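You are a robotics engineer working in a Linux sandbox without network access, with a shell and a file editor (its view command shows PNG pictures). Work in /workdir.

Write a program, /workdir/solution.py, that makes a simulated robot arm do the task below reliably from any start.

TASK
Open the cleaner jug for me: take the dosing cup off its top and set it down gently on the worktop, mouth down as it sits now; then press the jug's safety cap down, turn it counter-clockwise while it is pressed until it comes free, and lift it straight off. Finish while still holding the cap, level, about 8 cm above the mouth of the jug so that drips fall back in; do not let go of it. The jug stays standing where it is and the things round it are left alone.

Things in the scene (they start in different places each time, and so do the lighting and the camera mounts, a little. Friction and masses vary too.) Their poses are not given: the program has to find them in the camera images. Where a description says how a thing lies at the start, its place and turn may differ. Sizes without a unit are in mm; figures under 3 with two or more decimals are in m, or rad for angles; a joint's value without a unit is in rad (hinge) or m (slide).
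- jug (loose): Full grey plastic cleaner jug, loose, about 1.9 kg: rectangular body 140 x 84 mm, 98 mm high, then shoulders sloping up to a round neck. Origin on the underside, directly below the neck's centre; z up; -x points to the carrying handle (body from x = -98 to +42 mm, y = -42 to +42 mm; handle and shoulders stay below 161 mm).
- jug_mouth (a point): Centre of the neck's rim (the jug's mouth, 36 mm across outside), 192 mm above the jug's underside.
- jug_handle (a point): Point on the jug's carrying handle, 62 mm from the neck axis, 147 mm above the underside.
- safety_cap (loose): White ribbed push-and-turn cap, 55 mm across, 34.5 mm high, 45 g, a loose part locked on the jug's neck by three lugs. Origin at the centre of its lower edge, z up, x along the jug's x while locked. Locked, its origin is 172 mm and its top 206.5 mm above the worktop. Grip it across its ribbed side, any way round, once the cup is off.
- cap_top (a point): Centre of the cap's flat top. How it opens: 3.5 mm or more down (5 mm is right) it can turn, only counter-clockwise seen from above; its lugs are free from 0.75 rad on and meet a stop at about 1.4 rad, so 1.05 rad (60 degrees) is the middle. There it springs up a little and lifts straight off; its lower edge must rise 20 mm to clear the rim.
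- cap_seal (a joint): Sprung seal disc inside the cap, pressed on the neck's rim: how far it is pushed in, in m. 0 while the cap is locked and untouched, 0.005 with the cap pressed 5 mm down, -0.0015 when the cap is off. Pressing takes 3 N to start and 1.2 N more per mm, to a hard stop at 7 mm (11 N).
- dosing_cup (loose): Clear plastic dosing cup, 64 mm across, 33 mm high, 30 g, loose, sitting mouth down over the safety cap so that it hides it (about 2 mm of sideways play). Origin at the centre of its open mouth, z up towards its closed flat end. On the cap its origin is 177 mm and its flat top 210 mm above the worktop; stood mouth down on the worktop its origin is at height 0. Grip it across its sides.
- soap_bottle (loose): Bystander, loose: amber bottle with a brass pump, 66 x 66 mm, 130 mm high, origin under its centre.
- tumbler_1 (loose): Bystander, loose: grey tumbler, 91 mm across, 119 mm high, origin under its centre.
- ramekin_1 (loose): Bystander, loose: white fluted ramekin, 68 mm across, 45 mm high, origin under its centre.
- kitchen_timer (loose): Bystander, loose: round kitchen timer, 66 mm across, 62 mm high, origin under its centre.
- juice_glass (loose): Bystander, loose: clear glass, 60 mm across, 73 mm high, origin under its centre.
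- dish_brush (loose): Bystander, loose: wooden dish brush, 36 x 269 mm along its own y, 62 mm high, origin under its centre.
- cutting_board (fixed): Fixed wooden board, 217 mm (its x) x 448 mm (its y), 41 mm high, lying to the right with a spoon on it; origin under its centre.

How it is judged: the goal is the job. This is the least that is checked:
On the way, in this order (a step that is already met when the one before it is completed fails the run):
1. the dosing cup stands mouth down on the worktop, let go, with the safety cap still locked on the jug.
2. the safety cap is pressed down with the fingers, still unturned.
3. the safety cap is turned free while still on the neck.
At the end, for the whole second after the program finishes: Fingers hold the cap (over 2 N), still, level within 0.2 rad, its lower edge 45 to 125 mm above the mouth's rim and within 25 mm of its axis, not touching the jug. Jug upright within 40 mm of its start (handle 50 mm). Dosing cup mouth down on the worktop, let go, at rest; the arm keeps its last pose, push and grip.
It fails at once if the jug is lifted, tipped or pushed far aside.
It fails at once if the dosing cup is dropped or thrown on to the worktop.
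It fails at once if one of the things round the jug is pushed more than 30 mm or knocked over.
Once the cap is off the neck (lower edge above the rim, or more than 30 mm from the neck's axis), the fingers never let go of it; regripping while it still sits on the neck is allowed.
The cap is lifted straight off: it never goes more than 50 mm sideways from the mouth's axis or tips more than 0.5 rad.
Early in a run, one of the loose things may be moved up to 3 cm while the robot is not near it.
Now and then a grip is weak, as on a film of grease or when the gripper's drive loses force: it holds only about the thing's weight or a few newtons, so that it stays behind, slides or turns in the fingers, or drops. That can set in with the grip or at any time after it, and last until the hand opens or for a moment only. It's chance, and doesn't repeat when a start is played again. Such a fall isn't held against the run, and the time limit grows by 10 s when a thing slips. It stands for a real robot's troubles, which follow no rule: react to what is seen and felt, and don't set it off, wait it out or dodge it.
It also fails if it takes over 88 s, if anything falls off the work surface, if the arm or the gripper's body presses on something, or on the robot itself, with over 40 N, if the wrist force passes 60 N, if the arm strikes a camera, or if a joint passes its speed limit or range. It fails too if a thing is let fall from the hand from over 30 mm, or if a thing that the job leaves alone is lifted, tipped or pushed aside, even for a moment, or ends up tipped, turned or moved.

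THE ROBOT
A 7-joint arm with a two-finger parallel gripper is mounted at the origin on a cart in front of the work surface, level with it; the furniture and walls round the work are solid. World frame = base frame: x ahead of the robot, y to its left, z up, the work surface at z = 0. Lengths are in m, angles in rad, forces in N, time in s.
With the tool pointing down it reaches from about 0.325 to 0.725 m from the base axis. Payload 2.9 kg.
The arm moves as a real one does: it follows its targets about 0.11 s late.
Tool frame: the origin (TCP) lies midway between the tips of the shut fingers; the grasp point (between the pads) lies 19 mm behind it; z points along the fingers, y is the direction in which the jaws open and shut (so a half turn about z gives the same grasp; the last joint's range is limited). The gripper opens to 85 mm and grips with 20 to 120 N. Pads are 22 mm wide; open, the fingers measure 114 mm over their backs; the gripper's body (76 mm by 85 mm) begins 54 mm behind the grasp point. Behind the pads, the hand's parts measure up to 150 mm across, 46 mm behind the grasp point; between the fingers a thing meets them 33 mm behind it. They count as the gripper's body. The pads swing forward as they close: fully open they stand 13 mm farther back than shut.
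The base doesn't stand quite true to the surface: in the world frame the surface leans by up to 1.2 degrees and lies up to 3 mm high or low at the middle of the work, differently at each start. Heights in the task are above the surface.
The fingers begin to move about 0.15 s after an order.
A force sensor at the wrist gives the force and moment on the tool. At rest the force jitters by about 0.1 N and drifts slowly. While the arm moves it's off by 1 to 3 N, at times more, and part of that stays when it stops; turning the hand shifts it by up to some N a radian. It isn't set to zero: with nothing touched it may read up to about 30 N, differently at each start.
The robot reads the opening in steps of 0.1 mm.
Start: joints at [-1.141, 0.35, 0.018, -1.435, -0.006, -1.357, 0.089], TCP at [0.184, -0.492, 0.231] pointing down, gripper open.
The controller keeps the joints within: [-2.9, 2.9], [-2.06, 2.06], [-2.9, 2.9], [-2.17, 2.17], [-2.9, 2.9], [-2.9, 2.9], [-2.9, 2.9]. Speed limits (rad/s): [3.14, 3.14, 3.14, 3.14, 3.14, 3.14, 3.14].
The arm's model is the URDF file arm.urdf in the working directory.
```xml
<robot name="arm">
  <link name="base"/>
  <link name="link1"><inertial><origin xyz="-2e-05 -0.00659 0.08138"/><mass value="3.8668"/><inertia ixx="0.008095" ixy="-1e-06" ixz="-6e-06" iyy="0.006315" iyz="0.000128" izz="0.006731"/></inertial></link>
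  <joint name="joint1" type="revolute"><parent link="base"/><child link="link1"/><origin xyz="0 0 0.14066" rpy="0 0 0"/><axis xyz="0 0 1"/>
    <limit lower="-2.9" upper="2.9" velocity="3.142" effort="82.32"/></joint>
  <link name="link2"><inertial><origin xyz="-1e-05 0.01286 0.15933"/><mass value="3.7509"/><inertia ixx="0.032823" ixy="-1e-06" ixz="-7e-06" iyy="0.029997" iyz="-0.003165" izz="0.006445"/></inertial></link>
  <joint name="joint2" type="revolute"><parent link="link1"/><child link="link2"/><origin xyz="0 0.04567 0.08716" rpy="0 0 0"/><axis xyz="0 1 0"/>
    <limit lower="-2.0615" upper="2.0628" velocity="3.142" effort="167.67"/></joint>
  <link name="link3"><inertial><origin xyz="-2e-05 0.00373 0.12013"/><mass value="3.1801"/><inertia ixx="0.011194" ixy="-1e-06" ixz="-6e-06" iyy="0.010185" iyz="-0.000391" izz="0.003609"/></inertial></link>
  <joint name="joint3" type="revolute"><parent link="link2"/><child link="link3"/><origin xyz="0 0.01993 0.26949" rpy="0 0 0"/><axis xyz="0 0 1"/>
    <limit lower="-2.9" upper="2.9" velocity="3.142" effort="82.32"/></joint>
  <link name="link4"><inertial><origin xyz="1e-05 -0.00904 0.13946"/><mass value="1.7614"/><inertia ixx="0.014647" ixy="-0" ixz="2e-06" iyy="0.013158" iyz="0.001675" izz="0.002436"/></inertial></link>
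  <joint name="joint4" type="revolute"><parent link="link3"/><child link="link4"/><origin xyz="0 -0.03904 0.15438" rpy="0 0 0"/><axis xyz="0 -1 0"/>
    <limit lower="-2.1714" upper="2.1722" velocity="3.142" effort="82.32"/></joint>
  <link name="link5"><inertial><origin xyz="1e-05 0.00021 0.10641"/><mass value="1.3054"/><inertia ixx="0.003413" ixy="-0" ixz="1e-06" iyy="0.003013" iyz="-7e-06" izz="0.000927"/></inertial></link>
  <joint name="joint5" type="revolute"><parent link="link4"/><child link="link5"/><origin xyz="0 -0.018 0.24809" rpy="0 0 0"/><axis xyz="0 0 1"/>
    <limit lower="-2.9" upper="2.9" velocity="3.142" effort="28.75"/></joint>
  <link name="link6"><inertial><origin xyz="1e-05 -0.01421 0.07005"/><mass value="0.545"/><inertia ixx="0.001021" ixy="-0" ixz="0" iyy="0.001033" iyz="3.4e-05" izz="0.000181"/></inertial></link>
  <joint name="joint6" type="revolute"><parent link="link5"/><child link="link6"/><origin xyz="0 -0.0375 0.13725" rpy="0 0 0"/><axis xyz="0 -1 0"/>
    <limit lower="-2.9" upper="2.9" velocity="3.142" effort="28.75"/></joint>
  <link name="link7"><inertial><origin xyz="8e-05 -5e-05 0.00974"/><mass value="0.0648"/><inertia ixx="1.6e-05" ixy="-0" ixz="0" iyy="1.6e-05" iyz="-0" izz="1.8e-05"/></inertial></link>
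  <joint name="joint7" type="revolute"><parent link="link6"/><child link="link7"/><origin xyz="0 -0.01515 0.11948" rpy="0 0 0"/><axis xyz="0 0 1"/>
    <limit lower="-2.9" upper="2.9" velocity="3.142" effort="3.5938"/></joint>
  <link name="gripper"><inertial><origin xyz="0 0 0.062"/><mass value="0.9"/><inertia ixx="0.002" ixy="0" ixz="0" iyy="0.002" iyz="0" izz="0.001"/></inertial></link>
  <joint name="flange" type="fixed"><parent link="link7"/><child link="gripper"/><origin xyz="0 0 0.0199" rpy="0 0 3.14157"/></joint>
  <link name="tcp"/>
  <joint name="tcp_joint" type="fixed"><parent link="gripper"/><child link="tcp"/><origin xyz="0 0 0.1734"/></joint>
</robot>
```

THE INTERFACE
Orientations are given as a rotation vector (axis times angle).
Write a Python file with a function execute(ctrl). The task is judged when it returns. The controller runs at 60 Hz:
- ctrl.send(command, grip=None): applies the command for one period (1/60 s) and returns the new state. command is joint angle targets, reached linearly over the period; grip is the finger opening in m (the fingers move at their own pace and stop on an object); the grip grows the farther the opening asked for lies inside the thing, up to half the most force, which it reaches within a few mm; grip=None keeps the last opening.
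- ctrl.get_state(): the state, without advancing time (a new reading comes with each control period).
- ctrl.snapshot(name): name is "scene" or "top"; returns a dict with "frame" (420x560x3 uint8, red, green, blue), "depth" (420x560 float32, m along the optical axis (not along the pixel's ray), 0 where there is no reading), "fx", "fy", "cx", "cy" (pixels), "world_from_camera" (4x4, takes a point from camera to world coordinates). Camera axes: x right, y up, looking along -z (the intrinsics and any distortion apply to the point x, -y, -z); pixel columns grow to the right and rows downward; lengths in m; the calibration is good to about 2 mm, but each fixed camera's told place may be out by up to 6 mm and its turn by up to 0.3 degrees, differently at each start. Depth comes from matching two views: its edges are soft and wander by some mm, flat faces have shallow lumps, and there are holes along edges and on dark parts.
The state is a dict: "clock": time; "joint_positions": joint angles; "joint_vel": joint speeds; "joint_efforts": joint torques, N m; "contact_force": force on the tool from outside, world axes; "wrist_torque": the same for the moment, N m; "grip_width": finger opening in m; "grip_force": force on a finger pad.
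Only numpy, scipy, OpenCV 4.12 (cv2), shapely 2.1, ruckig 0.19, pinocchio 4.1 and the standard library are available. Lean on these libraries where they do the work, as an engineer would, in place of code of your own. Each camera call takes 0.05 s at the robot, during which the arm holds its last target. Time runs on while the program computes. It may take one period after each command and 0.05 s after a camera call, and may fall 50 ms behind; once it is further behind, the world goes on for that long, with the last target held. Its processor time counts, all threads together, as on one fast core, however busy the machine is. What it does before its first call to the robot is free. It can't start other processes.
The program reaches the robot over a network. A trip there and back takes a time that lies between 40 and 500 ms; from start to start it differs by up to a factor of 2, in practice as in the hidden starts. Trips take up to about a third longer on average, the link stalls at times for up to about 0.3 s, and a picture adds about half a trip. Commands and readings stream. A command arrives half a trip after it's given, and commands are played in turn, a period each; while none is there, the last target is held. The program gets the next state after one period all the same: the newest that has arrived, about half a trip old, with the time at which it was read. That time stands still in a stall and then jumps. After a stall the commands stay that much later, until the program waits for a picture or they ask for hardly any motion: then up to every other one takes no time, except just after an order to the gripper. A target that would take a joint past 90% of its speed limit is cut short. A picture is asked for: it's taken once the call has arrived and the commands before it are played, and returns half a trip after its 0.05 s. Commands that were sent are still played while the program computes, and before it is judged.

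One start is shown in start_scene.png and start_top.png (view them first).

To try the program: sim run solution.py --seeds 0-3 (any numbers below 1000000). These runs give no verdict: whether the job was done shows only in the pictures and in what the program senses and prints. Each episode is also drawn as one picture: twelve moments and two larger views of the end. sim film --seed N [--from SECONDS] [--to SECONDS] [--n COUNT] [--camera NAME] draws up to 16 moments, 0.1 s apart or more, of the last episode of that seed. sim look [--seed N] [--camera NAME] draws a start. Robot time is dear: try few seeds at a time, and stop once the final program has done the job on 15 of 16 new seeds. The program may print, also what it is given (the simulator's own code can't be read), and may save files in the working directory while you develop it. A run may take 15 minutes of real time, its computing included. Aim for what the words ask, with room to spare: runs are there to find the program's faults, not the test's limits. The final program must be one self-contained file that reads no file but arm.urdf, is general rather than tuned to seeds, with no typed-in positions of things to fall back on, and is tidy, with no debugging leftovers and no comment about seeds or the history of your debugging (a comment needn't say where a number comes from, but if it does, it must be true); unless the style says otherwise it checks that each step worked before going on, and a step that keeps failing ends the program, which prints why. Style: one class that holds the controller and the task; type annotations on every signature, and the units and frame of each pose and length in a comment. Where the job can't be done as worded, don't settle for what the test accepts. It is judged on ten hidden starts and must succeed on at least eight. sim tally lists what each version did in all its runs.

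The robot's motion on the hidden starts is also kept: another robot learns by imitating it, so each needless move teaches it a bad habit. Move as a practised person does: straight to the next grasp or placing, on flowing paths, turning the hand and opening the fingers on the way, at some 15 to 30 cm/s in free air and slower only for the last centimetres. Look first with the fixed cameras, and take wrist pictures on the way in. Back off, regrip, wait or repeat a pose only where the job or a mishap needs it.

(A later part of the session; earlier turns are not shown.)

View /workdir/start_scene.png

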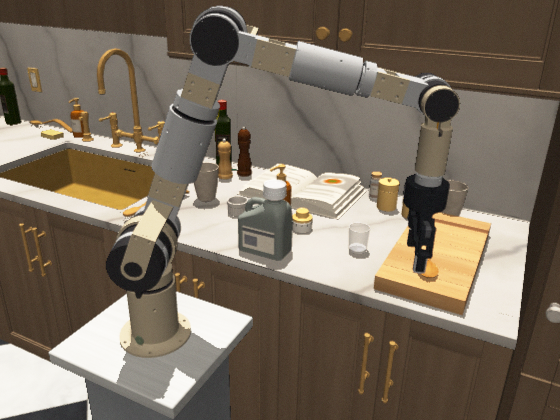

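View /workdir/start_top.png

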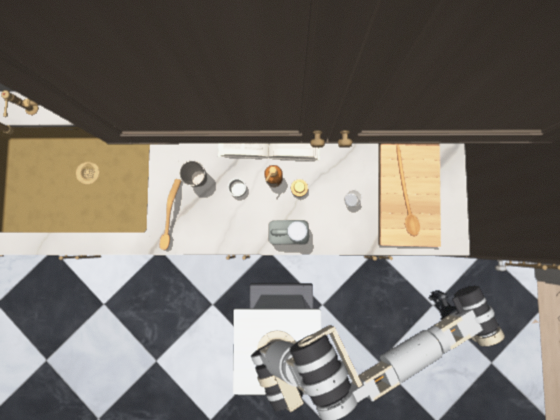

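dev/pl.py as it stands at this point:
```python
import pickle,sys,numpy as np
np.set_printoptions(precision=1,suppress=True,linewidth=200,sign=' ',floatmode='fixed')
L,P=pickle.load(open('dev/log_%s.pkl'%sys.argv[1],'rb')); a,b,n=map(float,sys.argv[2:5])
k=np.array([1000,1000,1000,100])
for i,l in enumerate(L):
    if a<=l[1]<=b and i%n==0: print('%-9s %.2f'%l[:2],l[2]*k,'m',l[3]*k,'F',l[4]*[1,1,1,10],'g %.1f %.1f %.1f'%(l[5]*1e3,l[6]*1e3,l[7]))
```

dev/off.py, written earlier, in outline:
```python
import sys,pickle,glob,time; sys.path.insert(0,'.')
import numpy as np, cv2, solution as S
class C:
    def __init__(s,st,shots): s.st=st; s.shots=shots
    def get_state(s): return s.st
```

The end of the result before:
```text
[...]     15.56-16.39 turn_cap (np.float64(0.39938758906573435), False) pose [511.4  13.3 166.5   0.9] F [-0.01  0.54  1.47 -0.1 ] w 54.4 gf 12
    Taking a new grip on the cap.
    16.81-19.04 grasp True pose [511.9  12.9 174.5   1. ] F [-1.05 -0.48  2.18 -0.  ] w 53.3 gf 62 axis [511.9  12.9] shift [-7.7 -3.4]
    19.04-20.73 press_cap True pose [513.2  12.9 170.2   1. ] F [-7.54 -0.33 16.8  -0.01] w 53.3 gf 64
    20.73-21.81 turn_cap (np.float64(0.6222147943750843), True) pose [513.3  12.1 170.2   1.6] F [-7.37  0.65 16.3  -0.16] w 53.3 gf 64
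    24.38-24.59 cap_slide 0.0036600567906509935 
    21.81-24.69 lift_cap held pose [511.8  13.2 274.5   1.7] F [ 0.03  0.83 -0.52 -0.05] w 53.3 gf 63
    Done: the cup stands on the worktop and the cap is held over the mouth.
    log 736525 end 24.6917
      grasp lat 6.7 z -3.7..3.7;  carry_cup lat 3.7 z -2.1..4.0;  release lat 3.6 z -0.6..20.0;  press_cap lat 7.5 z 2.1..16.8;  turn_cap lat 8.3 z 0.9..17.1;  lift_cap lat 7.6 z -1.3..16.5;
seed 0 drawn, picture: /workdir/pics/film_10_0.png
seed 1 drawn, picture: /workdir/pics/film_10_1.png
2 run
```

```bash
cd /workdir; python3 dev/pl.py 708133 4.2 6.3 5;echo; python3 dev/pl.py 708133 8.2 10 4; echo;  python3 dev/pl.py 708133 13.2 19.3 5; echo; python3 dev/pl.py 736525 15.4 21 5
```

View /workdir/pics/film_10_0.png

```text
grasp     4.22 [ 436.8   45.3  178.0  212.5] m [ 437.2   44.9  188.8  212.5] F [ 0.1 -0.8  0.3 -0.0] g 85.0 85.0 0.0
grasp     4.30 [ 436.8   45.4  178.0  212.5] m [ 436.9   45.2  182.5  212.5] F [ 0.0 -0.4 -0.1 -0.0] g 85.0 85.0 0.0
grasp     4.38 [ 436.8   45.4  178.0  212.5] m [ 436.7   45.3  179.1  212.5] F [-0.5 -0.2 -0.7 -0.0] g 85.0 85.0 0.0
grasp     4.47 [ 436.8   45.4  178.0  212.5] m [ 436.8   45.4  178.3  212.5] F [ 0.2  0.1  0.3  0.0] g 83.2 85.0 0.0
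grasp     4.55 [ 436.8   45.4  178.0  212.5] m [ 436.9   45.4  178.1  212.5] F [ 0.2  0.0  0.5  0.0] g 81.3 85.0 0.0
grasp     4.63 [ 436.8   45.4  178.0  212.5] m [ 436.9   45.4  178.1  212.4] F [ 0.2 -0.0  0.6  0.0] g 79.5 85.0 0.0
grasp     4.72 [ 436.8   45.4  178.0  212.5] m [ 436.9   45.4  178.1  212.5] F [ 0.1 -0.1  0.7  0.1] g 77.7 83.5 0.0
grasp     4.80 [ 436.8   45.4  178.0  212.5] m [ 436.8   45.4  178.1  212.4] F [ 0.1 -0.1  0.6  0.0] g 75.8 81.6 0.0
grasp     4.88 [ 436.8   45.4  178.0  212.5] m [ 436.8   45.4  178.0  212.4] F [ 0.2 -0.1  0.7  0.0] g 74.0 79.8 0.0
grasp     4.97 [ 436.8   45.4  178.0  212.5] m [ 436.8   45.4  178.0  212.4] F [ 0.2 -0.0  0.7  0.1] g 72.2 78.0 0.0
grasp     5.05 [ 436.8   45.4  178.0  212.5] m [ 436.8   45.4  178.0  212.4] F [ 0.1 -0.1  0.7  0.0] g 70.3 76.1 0.0
grasp     5.13 [ 436.8   45.4  178.0  212.5] m [ 436.8   45.4  178.0  212.4] F [ 0.1 -0.1  0.7  0.0] g 68.5 74.3 0.0
grasp     5.22 [ 436.8   45.4  178.0  212.5] m [ 436.8   45.4  178.0  212.4] F [ 0.2 -0.1  0.7  0.0] g 66.7 72.5 0.0
grasp     5.30 [ 436.8   45.4  178.0  212.5] m [ 436.8   45.4  178.0  212.4] F [ 0.2 -0.1  0.7 -0.0] g 64.8 70.7 0.0
grasp     5.38 [ 436.8   45.4  178.0  212.5] m [ 436.8   45.4  178.0  212.4] F [ 0.3 -0.0  0.8  0.1] g 63.0 68.8 0.0
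grasp     5.47 [ 436.8   45.4  178.0  212.5] m [ 436.8   45.4  178.0  212.4] F [ 0.2 -0.2  0.8  0.1] g 61.2 67.0 0.0
grasp     5.55 [ 436.8   45.4  178.0  212.5] m [ 436.8   45.4  178.0  212.4] F [ 0.2 -0.2  0.9  0.1] g 61.5 65.1 0.1
grasp     5.63 [ 436.8   45.4  178.0  212.5] m [ 436.8   45.4  178.2  212.5] F [-0.1  0.1  3.4  0.1] g 61.5 63.6 26.8
grasp     5.72 [ 436.8   45.4  178.0  212.5] m [ 436.8   45.4  178.2  212.5] F [-0.0  0.1  3.7  0.0] g 61.5 62.8 64.5
carry_cup 6.02 [ 436.8   45.4  178.3  212.5] m [ 436.8   45.4  178.2  212.5] F [ 0.0  0.1  3.7  0.1] g 61.5 62.8 64.6
carry_cup 6.10 [ 436.8   45.4  181.9  212.5] m [ 436.8   45.4  178.2  212.5] F [ 0.0  0.2  3.6  0.1] g 61.5 62.8 64.6
carry_cup 6.18 [ 436.8   45.4  191.5  212.5] m [ 436.8   45.4  178.2  212.5] F [-0.0  0.1  3.6  0.1] g 61.5 62.8 64.6
carry_cup 6.27 [ 436.8   45.4  206.4  212.5] m [ 436.8   45.4  178.2  212.5] F [ 0.3  0.1  3.5  0.1] g 61.5 62.8 64.6

carry_cup 8.20 [ 500.0  200.0   30.1  212.5] m [ 502.3  201.9   66.2  212.1] F [-0.5  0.4  0.1  0.0] g 61.5 62.8 65.6
carry_cup 8.27 [ 500.0  200.0   27.2  212.5] m [ 502.1  201.7   51.7  212.1] F [ 0.4 -0.2 -0.2  0.1] g 61.5 62.8 65.6
carry_cup 8.33 [ 500.0  200.0   25.0  212.5] m [ 502.0  201.6   41.0  212.1] F [ 0.4 -0.7 -0.2  0.0] g 61.5 62.8 65.6
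carry_cup 8.40 [ 500.0  200.0   22.7  212.5] m [ 501.8  201.4   33.9  212.2] F [ 0.0 -0.4  0.0  0.0] g 61.5 62.8 65.6
carry_cup 8.47 [ 500.0  200.0   20.3  212.5] m [ 501.6  201.0   29.8  212.2] F [-0.2 -0.3  0.2  0.0] g 61.5 62.8 65.6
carry_cup 8.53 [ 500.0  200.0   18.0  212.5] m [ 501.4  200.8   26.8  212.2] F [ 0.2  0.3  0.3  0.0] g 61.5 62.8 65.6
carry_cup 8.60 [ 500.0  200.0   15.7  212.5] m [ 501.2  200.5   24.1  212.3] F [ 0.4 -0.1  0.1  0.0] g 61.5 62.8 65.6
carry_cup 8.67 [ 500.0  200.0   13.3  212.5] m [ 500.9  200.3   21.5  212.3] F [ 0.3 -0.6  0.0  0.0] g 61.5 62.8 65.6
carry_cup 8.73 [ 500.0  200.0   11.0  212.5] m [ 500.7  200.1   18.9  212.3] F [ 0.4 -0.2  0.7 -0.0] g 61.5 62.8 65.6
carry_cup 8.80 [ 500.0  200.0    8.7  212.5] m [ 500.5  199.9   16.4  212.3] F [ 0.8  0.0  0.3  0.0] g 61.5 62.8 65.6
carry_cup 8.87 [ 500.0  200.0    6.3  212.5] m [ 500.4  199.8   13.9  212.3] F [ 0.0  0.1  0.1 -0.0] g 61.5 62.8 65.6
carry_cup 8.93 [ 500.0  200.0    4.1  212.5] m [ 500.3  199.8   11.5  212.4] F [-0.0 -0.2  0.6  0.0] g 61.5 62.8 65.6
carry_cup 9.00 [ 500.0  200.0    2.9  212.5] m [ 500.1  200.1    9.1  212.4] F [ 0.0 -0.4  0.8  0.1] g 61.5 62.8 65.6
carry_cup 9.07 [ 500.0  200.0    2.1  212.5] m [ 500.1  200.1    6.7  212.4] F [-0.0 -0.4  0.7  0.1] g 61.5 62.8 65.6
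carry_cup 9.13 [ 500.0  200.0    1.4  212.5] m [ 499.9  200.1    4.5  212.4] F [ 0.1 -0.2  0.4  0.0] g 61.5 62.8 65.6
carry_cup 9.20 [ 500.0  200.0    0.6  212.5] m [ 499.9  200.1    3.2  212.4] F [ 0.3 -0.2  0.3  0.0] g 61.5 62.8 65.6
carry_cup 9.27 [500.0 200.0  -0.1 212.5] m [ 500.0  200.1    2.3  212.4] F [ 0.3 -0.0  0.5  0.0] g 61.5 62.8 65.6
carry_cup 9.33 [500.0 200.0  -0.9 212.5] m [ 500.0  200.1    1.5  212.4] F [ 0.3 -0.1  0.4  0.0] g 61.5 62.8 65.6
release   9.40 [500.0 200.0  -1.4 212.5] m [ 500.1  200.1    1.2  212.4] F [ 0.0  0.6  4.8  0.0] g 85.0 62.8 66.0
release   9.47 [500.0 200.0  -1.4 212.5] m [ 500.0  200.1    1.1  212.4] F [-0.3  0.9  9.1 -0.0] g 85.0 62.8 66.4
release   9.53 [500.0 200.0  -1.4 212.5] m [ 500.0  200.1    1.1  212.4] F [-1.9  0.6 14.2  0.0] g 85.0 62.8 66.9
release   9.60 [500.0 200.0  -1.4 212.5] m [ 500.1  200.1    1.1  212.4] F [-2.8  0.4 16.7  0.1] g 85.0 62.8 67.0
release   9.67 [500.0 200.0  -1.4 212.5] m [ 500.5  200.2    0.4  212.4] F [-0.7  0.2  7.8  0.1] g 85.0 65.2 0.0
release   9.73 [500.0 200.0  -1.4 212.5] m [500.0 199.8  -1.1 212.4] F [ 0.5 -0.3 -0.0  0.0] g 85.0 74.3 0.0
hover     9.80 [500.0 200.0  -1.1 212.5] m [499.5 199.8  -1.4 212.5] F [ 0.1 -0.0  0.7  0.0] g 85.0 83.1 0.0
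hover     9.87 [ 500.0  200.0    1.4  212.5] m [499.6 199.6  -1.5 212.4] F [ 0.3 -0.2  0.8  0.0] g 85.0 84.9 0.0
hover     9.93 [ 500.0  200.0    7.5  212.5] m [499.5 199.7  -1.5 212.5] F [ 0.1  0.1  0.7  0.0] g 85.0 84.9 0.0
hover     10.00 [ 500.0  200.0   17.6  212.5] m [499.5 199.6  -1.5 212.4] F [ 0.2 -0.2  0.7  0.0] g 85.0 84.9 0.0

grasp     13.22 [ 436.0   46.7  177.3   55.4] m [ 436.2   46.8  194.7   55.5] F [ 0.2  0.0  0.0 -0.0] g 85.0 84.9 0.0
grasp     13.31 [ 435.9   46.8  174.3   55.4] m [ 436.1   46.6  187.5   55.4] F [ 0.1  0.1 -0.6 -0.0] g 85.0 84.9 0.0
grasp     13.39 [ 435.9   46.8  174.0   55.4] m [ 436.0   46.5  180.6   55.3] F [ 0.4  0.2 -0.5 -0.0] g 77.0 84.9 0.0
grasp     13.47 [ 435.9   46.8  174.0   55.4] m [ 435.8   46.3  175.9   55.3] F [-0.2  0.5 -0.3 -0.0] g 77.0 84.9 0.0
grasp     13.56 [ 435.9   46.8  174.0   55.4] m [ 435.9   46.3  174.4   55.3] F [ 0.2 -0.1  0.0  0.0] g 75.9 84.9 0.0
grasp     13.64 [ 435.9   46.8  174.0   55.4] m [ 436.0   46.3  174.2   55.3] F [ 0.3 -0.3  0.3  0.0] g 74.1 84.4 0.0
grasp     13.72 [ 435.9   46.8  174.0   55.4] m [ 436.0   46.3  174.1   55.3] F [ 0.3 -0.3  0.2  0.0] g 72.2 77.2 0.0
grasp     13.81 [ 435.9   46.8  174.0   55.4] m [ 436.0   46.5  174.1   55.3] F [ 0.2 -0.3  0.4 -0.0] g 70.4 76.2 0.0
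grasp     13.89 [ 435.9   46.8  174.0   55.4] m [ 436.0   46.7  174.1   55.3] F [ 0.3 -0.3  0.3  0.0] g 68.6 74.3 0.0
grasp     13.97 [ 435.9   46.8  174.0   55.4] m [ 436.0   46.7  174.1   55.4] F [ 0.1 -0.3  0.5  0.0] g 66.7 72.6 0.0
grasp     14.06 [ 435.9   46.8  174.0   55.4] m [ 436.0   46.8  174.1   55.4] F [ 0.3 -0.2  0.3 -0.0] g 64.9 70.7 0.0
grasp     14.14 [ 435.9   46.8  174.0   55.4] m [ 436.0   46.8  174.1   55.4] F [ 0.3 -0.2  0.3 -0.0] g 63.1 68.9 0.0
grasp     14.22 [ 435.9   46.8  174.0   55.4] m [ 436.0   46.8  174.1   55.4] F [ 0.3 -0.2  0.4  0.0] g 61.2 67.0 0.0
grasp     14.31 [ 435.9   46.8  174.0   55.4] m [ 436.0   46.8  174.1   55.4] F [ 0.3 -0.2  0.3  0.0] g 59.4 65.2 0.0
grasp     14.39 [ 435.9   46.8  174.0   55.4] m [ 436.0   46.8  174.1   55.4] F [ 0.2 -0.3  0.3  0.0] g 57.6 63.3 0.0
grasp     14.47 [ 435.9   46.8  174.0   55.4] m [ 435.4   46.6  174.1   55.4] F [-0.5 -0.6  0.9 -0.0] g 55.7 61.5 1.0
grasp     14.56 [ 435.6   46.6  174.0   55.4] m [ 435.4   46.4  174.1   55.3] F [-1.7 -1.2  2.3 -0.0] g 55.4 59.7 1.0
grasp     14.64 [ 433.8   45.5  174.0   55.4] m [ 435.1   45.9  174.0   55.2] F [-3.4 -1.6  3.7 -0.3] g 55.4 58.0 1.8
grasp     14.72 [ 432.8   44.9  174.0   55.4] m [ 434.8   45.3  173.7   55.1] F [-3.7 -1.5  3.7 -0.3] g 55.4 56.1 1.8
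grasp     14.81 [ 432.8   44.9  174.0   55.4] m [ 433.9   44.6  172.6   55.0] F [-1.7 -1.1  2.1 -0.1] g 47.0 55.3 0.0
grasp     14.89 [ 432.8   44.9  174.0   55.4] m [ 433.7   44.9  171.6   55.2] F [ 0.4 -0.5  0.1 -0.0] g 47.0 55.3 0.0
grasp     14.97 [ 432.8   44.9  174.0   55.4] m [ 433.4   45.4  171.7   55.3] F [ 0.3 -0.4  0.2 -0.0] g 47.0 55.3 0.0
grasp     15.06 [ 432.8   44.9  174.0   55.4] m [ 433.3   45.7  172.5   55.5] F [ 0.5 -1.4  0.9  0.0] g 47.0 53.5 63.4
grasp     15.14 [ 432.8   44.9  174.0   55.4] m [ 433.2   45.7  172.5   55.5] F [ 1.5 -0.8 -2.7 -0.0] g 47.0 53.5 63.5
press_cap 15.22 [ 432.8   44.9  173.7   55.4] m [ 433.1   45.7  172.6   55.5] F [ 2.5 -0.8 -5.0 -0.0] g 47.0 53.5 63.8
press_cap 15.31 [ 432.9   45.0  172.0   55.4] m [ 432.9   45.6  172.6   55.5] F [ 2.6 -0.8 -6.6 -0.0] g 47.0 53.5 64.1
press_cap 15.39 [ 433.1   45.1  170.3   55.4] m [ 432.8   45.6  172.6   55.5] F [ 2.8 -0.9 -6.9 -0.1] g 47.0 53.5 64.1
press_cap 15.47 [ 433.2   45.2  168.5   55.4] m [ 432.7   45.6  172.6   55.5] F [ 3.3 -0.6 -4.0 -0.1] g 47.0 53.5 64.4
press_cap 15.56 [ 433.4   45.2  166.8   55.4] m [ 433.0   45.7  172.4   55.7] F [ 2.3 -0.5  1.1 -0.0] g 47.0 53.5 65.0
press_cap 15.64 [ 433.5   45.3  165.6   55.4] m [ 433.1   45.7  171.6   55.6] F [ 0.8 -0.8  3.7 -0.0] g 47.0 53.5 65.1
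press_cap 15.72 [ 433.5   45.3  165.5   55.4] m [ 433.1   45.7  170.7   55.6] F [ 0.7 -0.6  5.0  0.1] g 47.0 53.5 65.2
press_cap 15.81 [ 433.5   45.3  165.5   55.4] m [ 433.1   45.7  169.4   55.6] F [ 0.6 -0.4  6.1  0.1] g 47.0 53.5 65.3
press_cap 15.89 [ 433.5   45.3  165.5   55.4] m [ 433.1   45.7  169.0   55.6] F [ 0.5 -0.5  6.9  0.1] g 47.0 53.5 65.3
press_cap 15.97 [ 433.5   45.3  165.4   55.4] m [ 433.1   45.7  169.0   55.6] F [ 0.4 -0.4  7.0  0.1] g 47.0 53.5 65.3
press_cap 16.06 [ 433.5   45.3  164.0   55.4] m [ 433.1   45.7  169.0   55.6] F [ 0.4 -0.5  7.1  0.1] g 47.0 53.5 65.3
press_cap 16.14 [ 433.5   45.3  163.5   55.4] m [ 433.1   45.7  168.9   55.6] F [ 0.4 -0.4  7.1  0.1] g 47.0 53.5 65.3
press_cap 16.23 [ 433.5   45.3  163.5   55.4] m [ 433.1   45.7  168.2   55.6] F [ 0.3 -0.7  7.7  0.1] g 47.0 53.5 65.4
press_cap 16.31 [ 433.5   45.3  163.5   55.4] m [ 433.1   45.7  167.4   55.6] F [ 0.1 -0.6  8.8  0.0] g 47.0 53.5 65.5
press_cap 16.39 [ 433.5   45.3  163.5   55.4] m [ 433.2   45.7  167.3   55.6] F [-0.2 -0.6  9.2  0.0] g 47.0 53.5 65.5
turn_cap  16.48 [ 433.5   45.3  163.5   55.7] m [ 433.2   45.7  167.2   55.6] F [-0.3 -0.5  9.2  0.1] g 47.0 53.5 65.5
turn_cap  16.56 [ 433.5   45.3  163.5   58.3] m [ 433.2   45.7  167.2   55.6] F [-0.3 -0.5  9.3  0.0] g 47.0 53.5 65.5
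turn_cap  16.64 [ 433.5   45.3  163.5   64.1] m [ 433.2   45.7  167.2   55.7] F [-0.3 -0.5  9.2 -0.0] g 47.0 53.5 65.6
turn_cap  16.73 [ 433.5   45.3  163.5   71.5] m [ 433.1   45.7  167.2   57.2] F [-0.7 -0.1  9.2 -0.4] g 47.0 53.5 65.7
turn_cap  16.81 [ 433.5   45.3  163.5   79.0] m [ 433.0   45.7  167.2   61.5] F [-1.2 -0.4  9.3 -0.6] g 47.0 53.5 65.7
turn_cap  16.89 [ 433.5   45.3  163.5   86.5] m [ 432.9   45.6  167.1   67.9] F [-2.2 -1.1  9.6 -0.8] g 47.0 53.5 65.7
turn_cap  16.98 [ 433.5   45.3  163.5   94.0] m [ 432.6   45.4  166.9   75.0] F [-3.1 -1.5  9.4 -0.8] g 47.0 53.5 65.7
turn_cap  17.06 [ 433.5   45.3  163.5  101.5] m [ 432.5   45.2  166.9   82.4] F [-3.4 -1.6 10.2 -0.9] g 47.0 53.5 65.7
turn_cap  17.14 [ 433.5   45.3  163.5  109.0] m [ 432.5   45.0  166.8   89.8] F [-3.9 -0.9 10.5 -1.0] g 47.0 53.5 65.7
turn_cap  17.23 [ 433.5   45.3  163.5  116.5] m [ 432.3   44.8  166.7   97.3] F [-4.8 -1.7  9.6 -1.2] g 47.0 53.5 65.7
turn_cap  17.31 [ 433.5   45.3  163.5  124.0] m [ 432.2   44.6  166.7  104.7] F [-5.6 -1.5  9.8 -1.2] g 47.0 53.5 65.7
turn_cap  17.39 [ 433.5   45.3  163.5  131.5] m [ 432.2   44.2  166.7  112.2] F [-5.6 -1.8  9.4 -1.1] g 47.0 53.5 65.7
turn_cap  17.48 [ 433.5   45.3  163.5  139.0] m [ 432.2   43.9  166.7  119.6] F [-5.4 -1.5  9.1 -1.2] g 47.0 53.5 65.7
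turn_cap  17.56 [ 433.5   45.3  163.5  146.5] m [ 432.2   43.8  166.7  127.0] F [-5.9 -1.0  8.9 -1.4] g 47.0 53.5 65.7
turn_cap  17.64 [ 433.5   45.3  163.5  153.9] m [ 432.1   43.5  166.7  134.5] F [-5.8 -1.1  9.3 -1.3] g 47.0 53.5 65.7
turn_cap  17.73 [ 433.5   45.3  163.5  159.9] m [ 432.1   43.2  166.7  141.9] F [-6.9 -1.8  9.7 -1.4] g 47.0 53.5 65.7
turn_cap  17.81 [ 433.5   45.3  163.5  162.9] m [ 432.1   42.9  166.7  149.3] F [-6.4 -2.0  9.8 -1.3] g 47.0 53.5 65.7
turn_cap  17.89 [ 433.5   45.3  163.5  163.4] m [ 432.1   42.8  166.7  155.8] F [-6.0 -1.5  9.6 -1.6] g 47.0 53.5 65.7
lift_cap  17.98 [ 433.5   45.3  163.6  163.4] m [ 432.1   42.6  166.8  159.9] F [-6.6 -1.7 10.2 -1.6] g 47.0 53.5 65.7
lift_cap  18.06 [ 433.5   45.3  164.8  163.4] m [ 432.1   42.5  166.8  161.7] F [-6.5 -2.2  9.8 -1.6] g 47.0 53.5 65.7
lift_cap  18.14 [ 433.5   45.3  166.2  163.4] m [ 432.1   42.5  166.8  162.3] F [-6.4 -2.1  9.8 -1.5] g 47.0 53.5 65.7
lift_cap  18.23 [ 433.5   45.3  167.5  163.4] m [ 432.0   42.5  166.8  162.4] F [-6.3 -2.3  9.6 -1.6] g 47.0 53.5 65.7
lift_cap  18.31 [ 433.5   45.3  168.8  163.4] m [ 431.4   42.2  166.8  162.4] F [-5.1 -1.7  8.6 -1.4] g 47.0 53.5 65.6
lift_cap  18.39 [ 433.5   45.3  170.2  163.4] m [ 431.3   42.2  166.9  162.5] F [-1.6 -1.9  8.6 -1.3] g 47.0 53.5 65.6
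lift_cap  18.48 [ 433.5   45.3  171.5  163.4] m [ 431.3   42.2  167.2  162.4] F [-1.1 -1.8  8.3 -1.3] g 47.0 53.5 65.6
lift_cap  18.56 [ 433.5   45.3  172.8  163.4] m [ 431.3   42.2  167.9  162.5] F [-1.0 -2.0  7.9 -1.3] g 47.0 53.5 65.6
lift_cap  18.64 [ 433.5   45.3  174.2  163.4] m [ 431.2   42.2  168.7  162.5] F [-1.1 -1.5  6.6 -1.2] g 47.0 53.5 65.5
lift_cap  18.73 [ 433.5   45.3  175.5  163.4] m [ 431.2   42.2  169.7  162.5] F [-0.9 -1.8  5.5 -1.1] g 47.0 53.5 65.4
lift_cap  18.81 [ 433.5   45.3  176.8  163.4] m [ 431.2   42.2  170.8  162.5] F [-0.8 -1.8  4.5 -1.0] g 47.0 53.5 65.3
lift_cap  18.89 [ 433.5   45.3  178.2  163.4] m [ 431.2   42.2  172.1  162.6] F [-1.1 -1.7  2.8 -0.9] g 47.0 53.5 65.2
lift_cap  18.98 [ 433.5   45.3  179.5  163.4] m [ 431.1   42.2  173.8  162.6] F [-1.2 -2.0  1.2 -0.8] g 47.0 53.5 65.0
lift_cap  19.06 [ 433.5   45.3  180.8  163.4] m [ 431.0   42.3  175.3  162.7] F [-2.3 -2.2 -0.7 -0.8] g 47.0 53.5 64.8
lift_cap  19.14 [ 433.5   45.3  182.2  163.4] m [ 431.1   42.6  177.0  162.8] F [-3.5 -3.3 -1.0 -0.8] g 47.0 53.5 64.8
lift_cap  19.23 [ 433.5   45.3  184.4  163.4] m [ 431.7   42.7  178.8  162.8] F [-3.9 -2.9 -0.9 -0.9] g 47.0 53.5 64.8

press_cap 15.47 [ 512.2   13.3  167.2   50.6] m [ 512.1   13.4  168.8   50.6] F [-1.1  0.2  9.9 -0.0] g 47.0 53.4 62.8
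press_cap 15.56 [ 512.2   13.3  167.2   50.6] m [ 512.1   13.4  168.6   50.6] F [-1.4  0.1 10.3  0.0] g 47.0 53.4 62.8
turn_cap  15.64 [ 512.2   13.3  167.2   51.0] m [ 512.1   13.4  168.5   50.6] F [-1.4  0.1 10.3  0.0] g 47.0 53.4 62.9
turn_cap  15.72 [ 512.2   13.3  167.2   53.5] m [ 512.1   13.4  168.5   50.6] F [-1.4  0.1 10.3  0.0] g 47.0 53.4 62.9
turn_cap  15.81 [ 512.2   13.3  167.2   59.3] m [ 512.1   13.4  168.5   50.7] F [-1.4  0.1 10.3 -0.0] g 47.0 53.4 62.9
turn_cap  15.89 [ 512.2   13.3  167.2   66.7] m [ 512.1   13.4  168.5   52.0] F [-1.4  0.1 10.3 -0.7] g 47.0 53.4 62.9
turn_cap  15.97 [ 512.2   13.3  167.2   74.2] m [ 512.2   13.4  168.5   56.1] F [-0.7 -0.2 10.6 -0.7] g 47.0 53.4 62.9
turn_cap  16.06 [ 512.2   13.3  167.2   81.7] m [ 512.2   13.4  168.2   63.2] F [-0.2 -0.5  6.5 -0.3] g 47.0 53.4 69.2
turn_cap  16.14 [ 512.2   13.3  167.2   89.0] m [ 512.0   13.5  167.2   69.5] F [ 0.1 -0.1  1.8 -0.4] g 47.0 54.3 16.9
turn_cap  16.23 [ 512.2   13.3  167.2   94.5] m [ 511.7   13.4  166.7   76.9] F [-0.0  0.8  0.9 -0.9] g 47.0 54.4 12.5
turn_cap  16.31 [ 512.2   13.3  167.2   96.8] m [ 511.4   13.4  166.6   84.2] F [ 0.6  1.1  1.2 -1.0] g 47.0 54.4 12.3
turn_cap  16.39 [ 512.2   13.3  167.2   97.1] m [ 511.4   13.3  166.5   90.6] F [-0.0  0.5  1.5 -1.0] g 47.0 54.4 12.3
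release   16.48 [ 512.2   13.3  167.2   97.1] m [ 511.4   13.3  166.5   94.5] F [-0.2  0.5  1.3 -1.1] g 85.0 54.4 12.3
release   16.56 [ 512.2   13.3  167.2   97.1] m [ 511.3   13.3  166.5   96.2] F [-0.2  0.4  1.1 -1.2] g 85.0 54.4 12.3
release   16.64 [ 512.2   13.3  167.2   97.1] m [ 511.3   13.3  166.5   96.7] F [-0.0  0.4  1.3 -1.2] g 85.0 54.4 12.3
release   16.73 [ 512.2   13.3  167.2   97.1] m [ 511.6   13.4  166.5   97.0] F [ 0.5  0.7  0.6 -0.5] g 85.0 62.6 0.0
release   16.81 [ 512.2   13.3  167.2   97.1] m [ 511.6   13.4  166.5   97.0] F [ 0.3  0.5  0.5 -0.6] g 85.0 74.2 0.0
grasp     16.89 [ 512.2   13.3  167.3   97.1] m [ 511.6   13.4  166.5   97.0] F [ 0.0  0.0  0.1 -0.0] g 85.0 84.4 0.0
grasp     16.98 [ 512.2   13.3  168.9   97.1] m [ 511.6   13.4  166.5   97.1] F [ 0.1 -0.0  0.1  0.0] g 85.0 84.9 0.0
grasp     17.06 [ 512.2   13.3  172.4   97.1] m [ 511.6   13.4  166.5   97.1] F [-0.1 -0.1  0.1  0.0] g 85.0 84.9 0.0
grasp     17.14 [ 512.2   13.3  174.0   97.1] m [ 511.6   13.4  166.5   97.1] F [-0.0 -0.1  0.1  0.0] g 85.0 84.9 0.0
grasp     17.23 [ 512.2   13.3  174.0   97.1] m [ 510.8   13.3  166.8   97.1] F [-0.1  0.2 -0.7  0.0] g 77.0 84.9 0.0
grasp     17.31 [ 512.2   13.3  174.0   97.1] m [ 510.8   13.3  168.7   97.1] F [ 0.2 -0.2 -0.2  0.0] g 77.0 84.9 0.0
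grasp     17.39 [ 512.2   13.3  174.0   97.1] m [ 511.3   13.3  170.5   97.1] F [ 0.2 -0.4 -0.5  0.0] g 77.0 84.9 0.0
grasp     17.48 [ 512.2   13.3  174.0   97.1] m [ 511.6   13.4  171.7   97.1] F [ 0.2 -0.1 -0.0  0.0] g 77.0 81.6 0.0
grasp     17.56 [ 512.2   13.3  174.0   97.1] m [ 511.8   13.2  172.5   97.1] F [ 0.2  0.1 -0.2  0.0] g 77.0 77.1 0.0
grasp     17.64 [ 512.2   13.3  174.0   97.1] m [ 511.9   13.2  173.1   97.1] F [-0.1 -0.0  0.0 -0.0] g 76.3 77.0 0.0
grasp     17.73 [ 512.2   13.3  174.0   97.1] m [ 512.0   13.2  173.5   97.1] F [ 0.1  0.2 -0.1 -0.0] g 74.4 77.0 0.0
grasp     17.81 [ 512.2   13.3  174.0   97.1] m [ 512.1   13.2  173.7   97.1] F [ 0.0 -0.0  0.0  0.0] g 72.6 77.0 0.0
grasp     17.89 [ 512.2   13.3  174.0   97.1] m [ 512.1   13.2  173.8   97.1] F [ 0.1  0.1  0.1 -0.0] g 70.8 76.8 0.0
grasp     17.98 [ 512.2   13.3  174.0   97.1] m [ 512.1   13.2  173.9   97.1] F [ 0.1  0.1 -0.0  0.0] g 68.9 75.0 0.0
grasp     18.06 [ 512.2   13.3  174.0   97.1] m [ 512.2   13.2  174.0   97.1] F [ 0.1  0.0 -0.0 -0.0] g 67.1 73.2 0.0
grasp     18.14 [ 512.2   13.3  174.0   97.1] m [ 512.2   13.2  174.0   97.1] F [ 0.1  0.0 -0.0 -0.0] g 65.3 71.3 0.0
grasp     18.23 [ 512.2   13.3  174.0   97.1] m [ 512.2   13.2  174.0   97.1] F [ 0.0  0.0  0.0 -0.0] g 63.4 69.5 0.0
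grasp     18.31 [ 512.2   13.3  174.0   97.1] m [ 512.2   13.2  174.0   97.1] F [ 0.1 -0.0 -0.0  0.0] g 61.6 67.6 0.0
grasp     18.39 [ 512.2   13.3  174.0   97.1] m [ 512.2   13.2  174.0   97.1] F [ 0.1 -0.0 -0.0 -0.0] g 59.8 65.8 0.0
grasp     18.48 [ 512.2   13.3  174.0   97.1] m [ 512.2   13.2  174.0   97.1] F [ 0.0 -0.0  0.1  0.0] g 57.9 63.9 0.0
grasp     18.56 [ 512.2   13.3  174.0   97.1] m [ 512.2   13.2  174.0   97.1] F [ 0.0 -0.0  0.0 -0.0] g 56.1 62.2 0.0
grasp     18.64 [ 512.2   13.3  174.0   97.1] m [ 512.2   13.2  174.0   97.1] F [ 0.1 -0.1  0.0  0.0] g 54.3 60.3 0.0
grasp     18.73 [ 512.2   13.3  174.0   97.1] m [ 512.2   13.2  174.0   97.1] F [ 0.1 -0.1  0.0 -0.0] g 52.4 58.5 0.0
grasp     18.81 [ 512.2   13.3  174.0   97.1] m [ 512.2   13.2  174.0   97.1] F [ 0.0 -0.0  0.0 -0.0] g 50.6 56.6 0.0
grasp     18.89 [ 512.2   13.3  174.0   97.1] m [ 511.9   12.9  174.1   97.1] F [-0.7 -0.6  0.8  0.0] g 47.0 54.8 0.3
grasp     18.98 [ 512.2   13.3  174.0   97.1] m [ 511.9   12.9  174.4   97.1] F [-0.9 -0.5  1.9 -0.1] g 47.0 53.7 44.4
press_cap 19.06 [ 512.2   13.3  174.0   97.1] m [ 511.9   12.9  174.5   97.1] F [-1.0 -0.4  2.2 -0.0] g 47.0 53.3 62.3
press_cap 19.14 [ 512.1   13.3  173.1   97.1] m [ 511.9   12.9  174.5   97.1] F [-1.0 -0.4  2.1 -0.0] g 47.0 53.3 62.3
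press_cap 19.23 [ 512.0   13.2  171.3   97.1] m [ 511.9   12.9  174.5   97.1] F [-0.9 -0.4  2.1 -0.0] g 47.0 53.3 62.3
press_cap 19.31 [ 512.0   13.1  169.6   97.1] m [ 511.9   12.9  174.5   97.1] F [-0.9 -0.5  2.1 -0.0] g 47.0 53.3 62.3
press_cap 19.39 [ 511.9   13.0  167.9   97.1] m [ 512.0   12.9  174.5   97.1] F [-1.7 -0.5  2.5 -0.1] g 47.0 53.3 62.3
press_cap 19.48 [ 511.9   12.9  167.5   97.1] m [ 512.9   12.9  174.4   97.1] F [-3.9 -0.8  4.8 -0.1] g 47.0 53.3 62.6
press_cap 19.56 [ 511.9   12.9  167.5   97.1] m [ 513.0   12.9  173.4   97.1] F [-4.6 -0.9  7.7 -0.1] g 47.0 53.3 62.8
press_cap 19.64 [ 511.9   12.9  167.5   97.1] m [ 513.1   12.9  172.9   97.1] F [-5.0 -0.7  8.7 -0.0] g 47.0 53.3 62.8
press_cap 19.73 [ 511.9   12.9  167.5   97.1] m [ 513.1   12.9  172.8   97.1] F [-5.1 -0.5  9.0 -0.1] g 47.0 53.3 62.8
press_cap 19.81 [ 511.9   12.9  166.9   97.1] m [ 513.1   12.9  172.7   97.1] F [-5.0 -0.6  8.9 -0.1] g 47.0 53.3 62.8
press_cap 19.89 [ 511.9   12.9  165.2   97.1] m [ 513.1   12.9  172.7   97.1] F [-5.0 -0.5  9.0 -0.1] g 47.0 53.3 62.8
press_cap 19.98 [ 511.9   12.9  163.7   97.1] m [ 513.1   12.9  172.6   97.1] F [-5.3 -0.5  9.2 -0.1] g 47.0 53.3 62.9
press_cap 20.06 [ 511.9   12.9  163.6   97.1] m [ 513.1   12.9  172.0   97.1] F [-5.6 -0.4  9.8 -0.1] g 47.0 53.3 62.9
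press_cap 20.14 [ 511.9   12.9  163.6   97.1] m [ 513.1   12.9  171.2   97.1] F [-5.8 -0.4 10.7 -0.1] g 47.0 53.3 63.0
press_cap 20.23 [ 511.9   12.9  163.6   97.1] m [ 513.2   12.9  170.8   97.1] F [-5.9 -0.3 11.4 -0.1] g 47.0 53.3 63.1
press_cap 20.31 [ 511.9   12.9  163.5   97.1] m [ 513.2   12.9  170.8   97.1] F [-6.0 -0.4 11.5 -0.1] g 47.0 53.3 63.1
press_cap 20.39 [ 511.9   12.9  162.5   97.1] m [ 513.2   12.9  170.7   97.1] F [-6.1 -0.4 11.5 -0.2] g 47.0 53.3 63.1
press_cap 20.48 [ 511.9   12.9  162.1   97.1] m [ 513.2   12.9  170.7   97.1] F [-6.0 -0.4 11.5 -0.1] g 47.0 53.3 63.1
press_cap 20.56 [ 511.9   12.9  162.1   97.1] m [ 513.2   12.9  170.4   97.1] F [-6.2 -0.4 12.0 -0.1] g 47.0 53.3 63.1
press_cap 20.64 [ 511.9   12.9  162.1   97.1] m [ 513.2   12.9  170.2   97.1] F [-7.2 -0.3 15.8 -0.1] g 47.0 53.3 63.6
press_cap 20.73 [ 511.9   12.9  162.1   97.1] m [ 513.2   12.9  170.2   97.1] F [-7.5 -0.3 16.8 -0.1] g 47.0 53.3 63.7
turn_cap  20.81 [ 511.9   12.9  162.1   97.5] m [ 513.2   12.9  170.2   97.1] F [-7.7 -0.3 17.0 -0.1] g 47.0 53.3 63.7
turn_cap  20.89 [ 511.9   12.9  162.1  100.0] m [ 513.2   12.9  170.2   97.1] F [-7.7 -0.3 17.0 -0.1] g 47.0 53.3 63.7
turn_cap  20.98 [ 511.9   12.9  162.1  105.8] m [ 513.2   12.9  170.2   97.3] F [-7.7 -0.3 17.0 -0.3] g 47.0 53.3 63.8
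```

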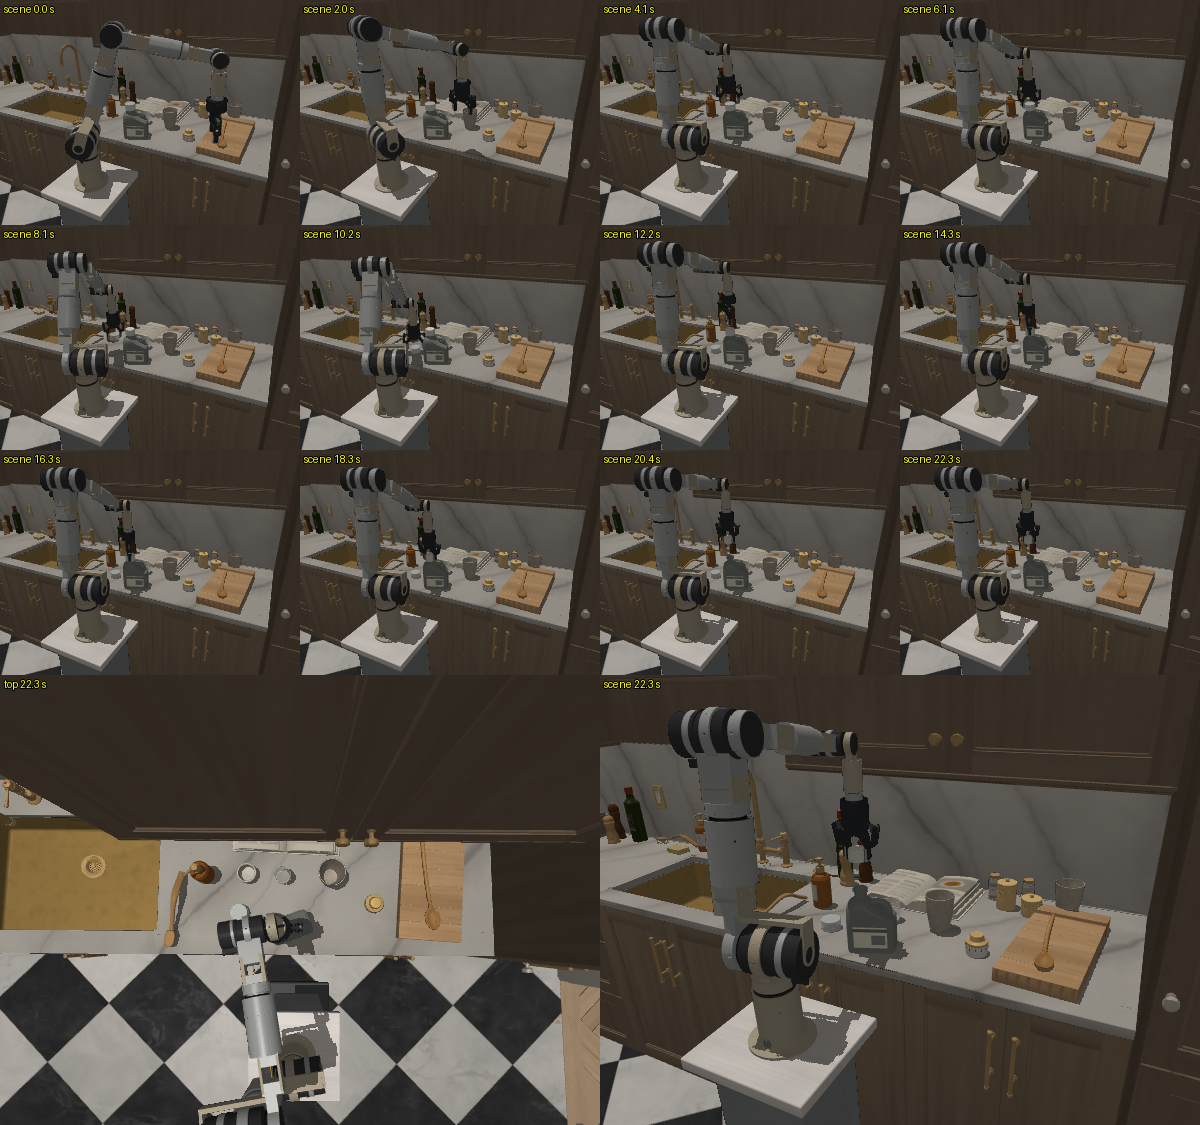

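```bash
cd /workdir; cat > dev/fit.py <<'E'
import sys; sys.path.insert(0,'dev')
from off import *
cols=[]
for k in sys.argv[1:]:
    L,P=pickle.load(open('dev/log_%s.pkl'%k,'rb'))
    c=C(P[0][3],{'top':P[0][2],'scene':P[1][2]}); j=S.JugOpener(c); j.survey()
    m=j.match; rec=[]
    def mm(shot,e,r,*a,**kw):
        o=m(shot,e,r,*a,**kw); rec.append((j.project(shot,e[:,:3])+o[0],o)); return o
    j.match=mm
    for tag,cam,shot,st in P[2:]:
        if cam!='scene': continue
        c.st=st; c.shots={'scene':shot}; rec.clear()
        r=j.sight_neck() if tag=='sight_neck' else j.cap_slide()
        print(k,tag,r,[(o[0].round(2).tolist(),round(o[1],2)) for _,o in rec],j.axis,j.scene_shift,abs(st['joint_vel']).max().round(3))
        u,v=j.project(shot,j.measured_pose()[:3]).astype(int)-[28,65]; Z=6
        im=cv2.resize(shot['frame'][v:v+105,u:u+56,::-1],None,fx=Z,fy=Z,interpolation=0)
        for (p,_),col in zip(rec,[(0,0,255),(0,200,0),(255,0,0)]):
            for q in p: cv2.circle(im,tuple(((q-[u,v]+.5)*Z).astype(int).tolist()),1,col,-1)
        cols.append(im)
while len(cols)%6: cols.append(cols[0]*0)
cv2.imwrite('dev/z.png',np.vstack([np.hstack(cols[i:i+6]) for i in range(0,len(cols),6)]))
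E
python3 dev/fit.py 708133 736525
```

View /workdir/dev/z.png

```text
708133 sight_neck (0.032, 0.177, 0.21) [([1.75, 0.0], 5.04), ([-1.0, 0.0], 6.73), ([-0.88, -0.88], 6.24)] [0.4368 0.0454] [-0.0054  0.0021] 0.012
708133 sight_neck (0.0275, 0.172, 0.2065) [([2.75, 0.0], 3.92), ([0.88, -0.62], 2.92), ([-0.62, -0.12], 4.77)] [0.4359 0.0468] [-0.0068  0.0044] 0.122
708133 cap_slide -0.004671916824207677 [([-0.75, -1.62], 4.46)] [0.4359 0.0468] [-0.0068  0.0044] 0.002
736525 sight_neck (0.032, 0.177, 0.21) [([0.38, 0.0], 8.92), ([2.5, 0.0], 5.96), ([2.38, -0.62], 5.37)] [0.5124 0.0122] [-0.0078 -0.0031] 0.012
736525 sight_neck (0.0275, 0.172, 0.2065) [([0.38, 0.0], 7.2), ([-0.38, -0.38], 3.98), ([-0.38, 0.0], 5.27)] [0.5118 0.0132] [-0.0078 -0.0031] 0.014
736525 cap_slide 0.003660056790650963 [([0.5, 1.25], 3.72)] [0.5118 0.0132] [-0.0078 -0.0031] 0.001
```

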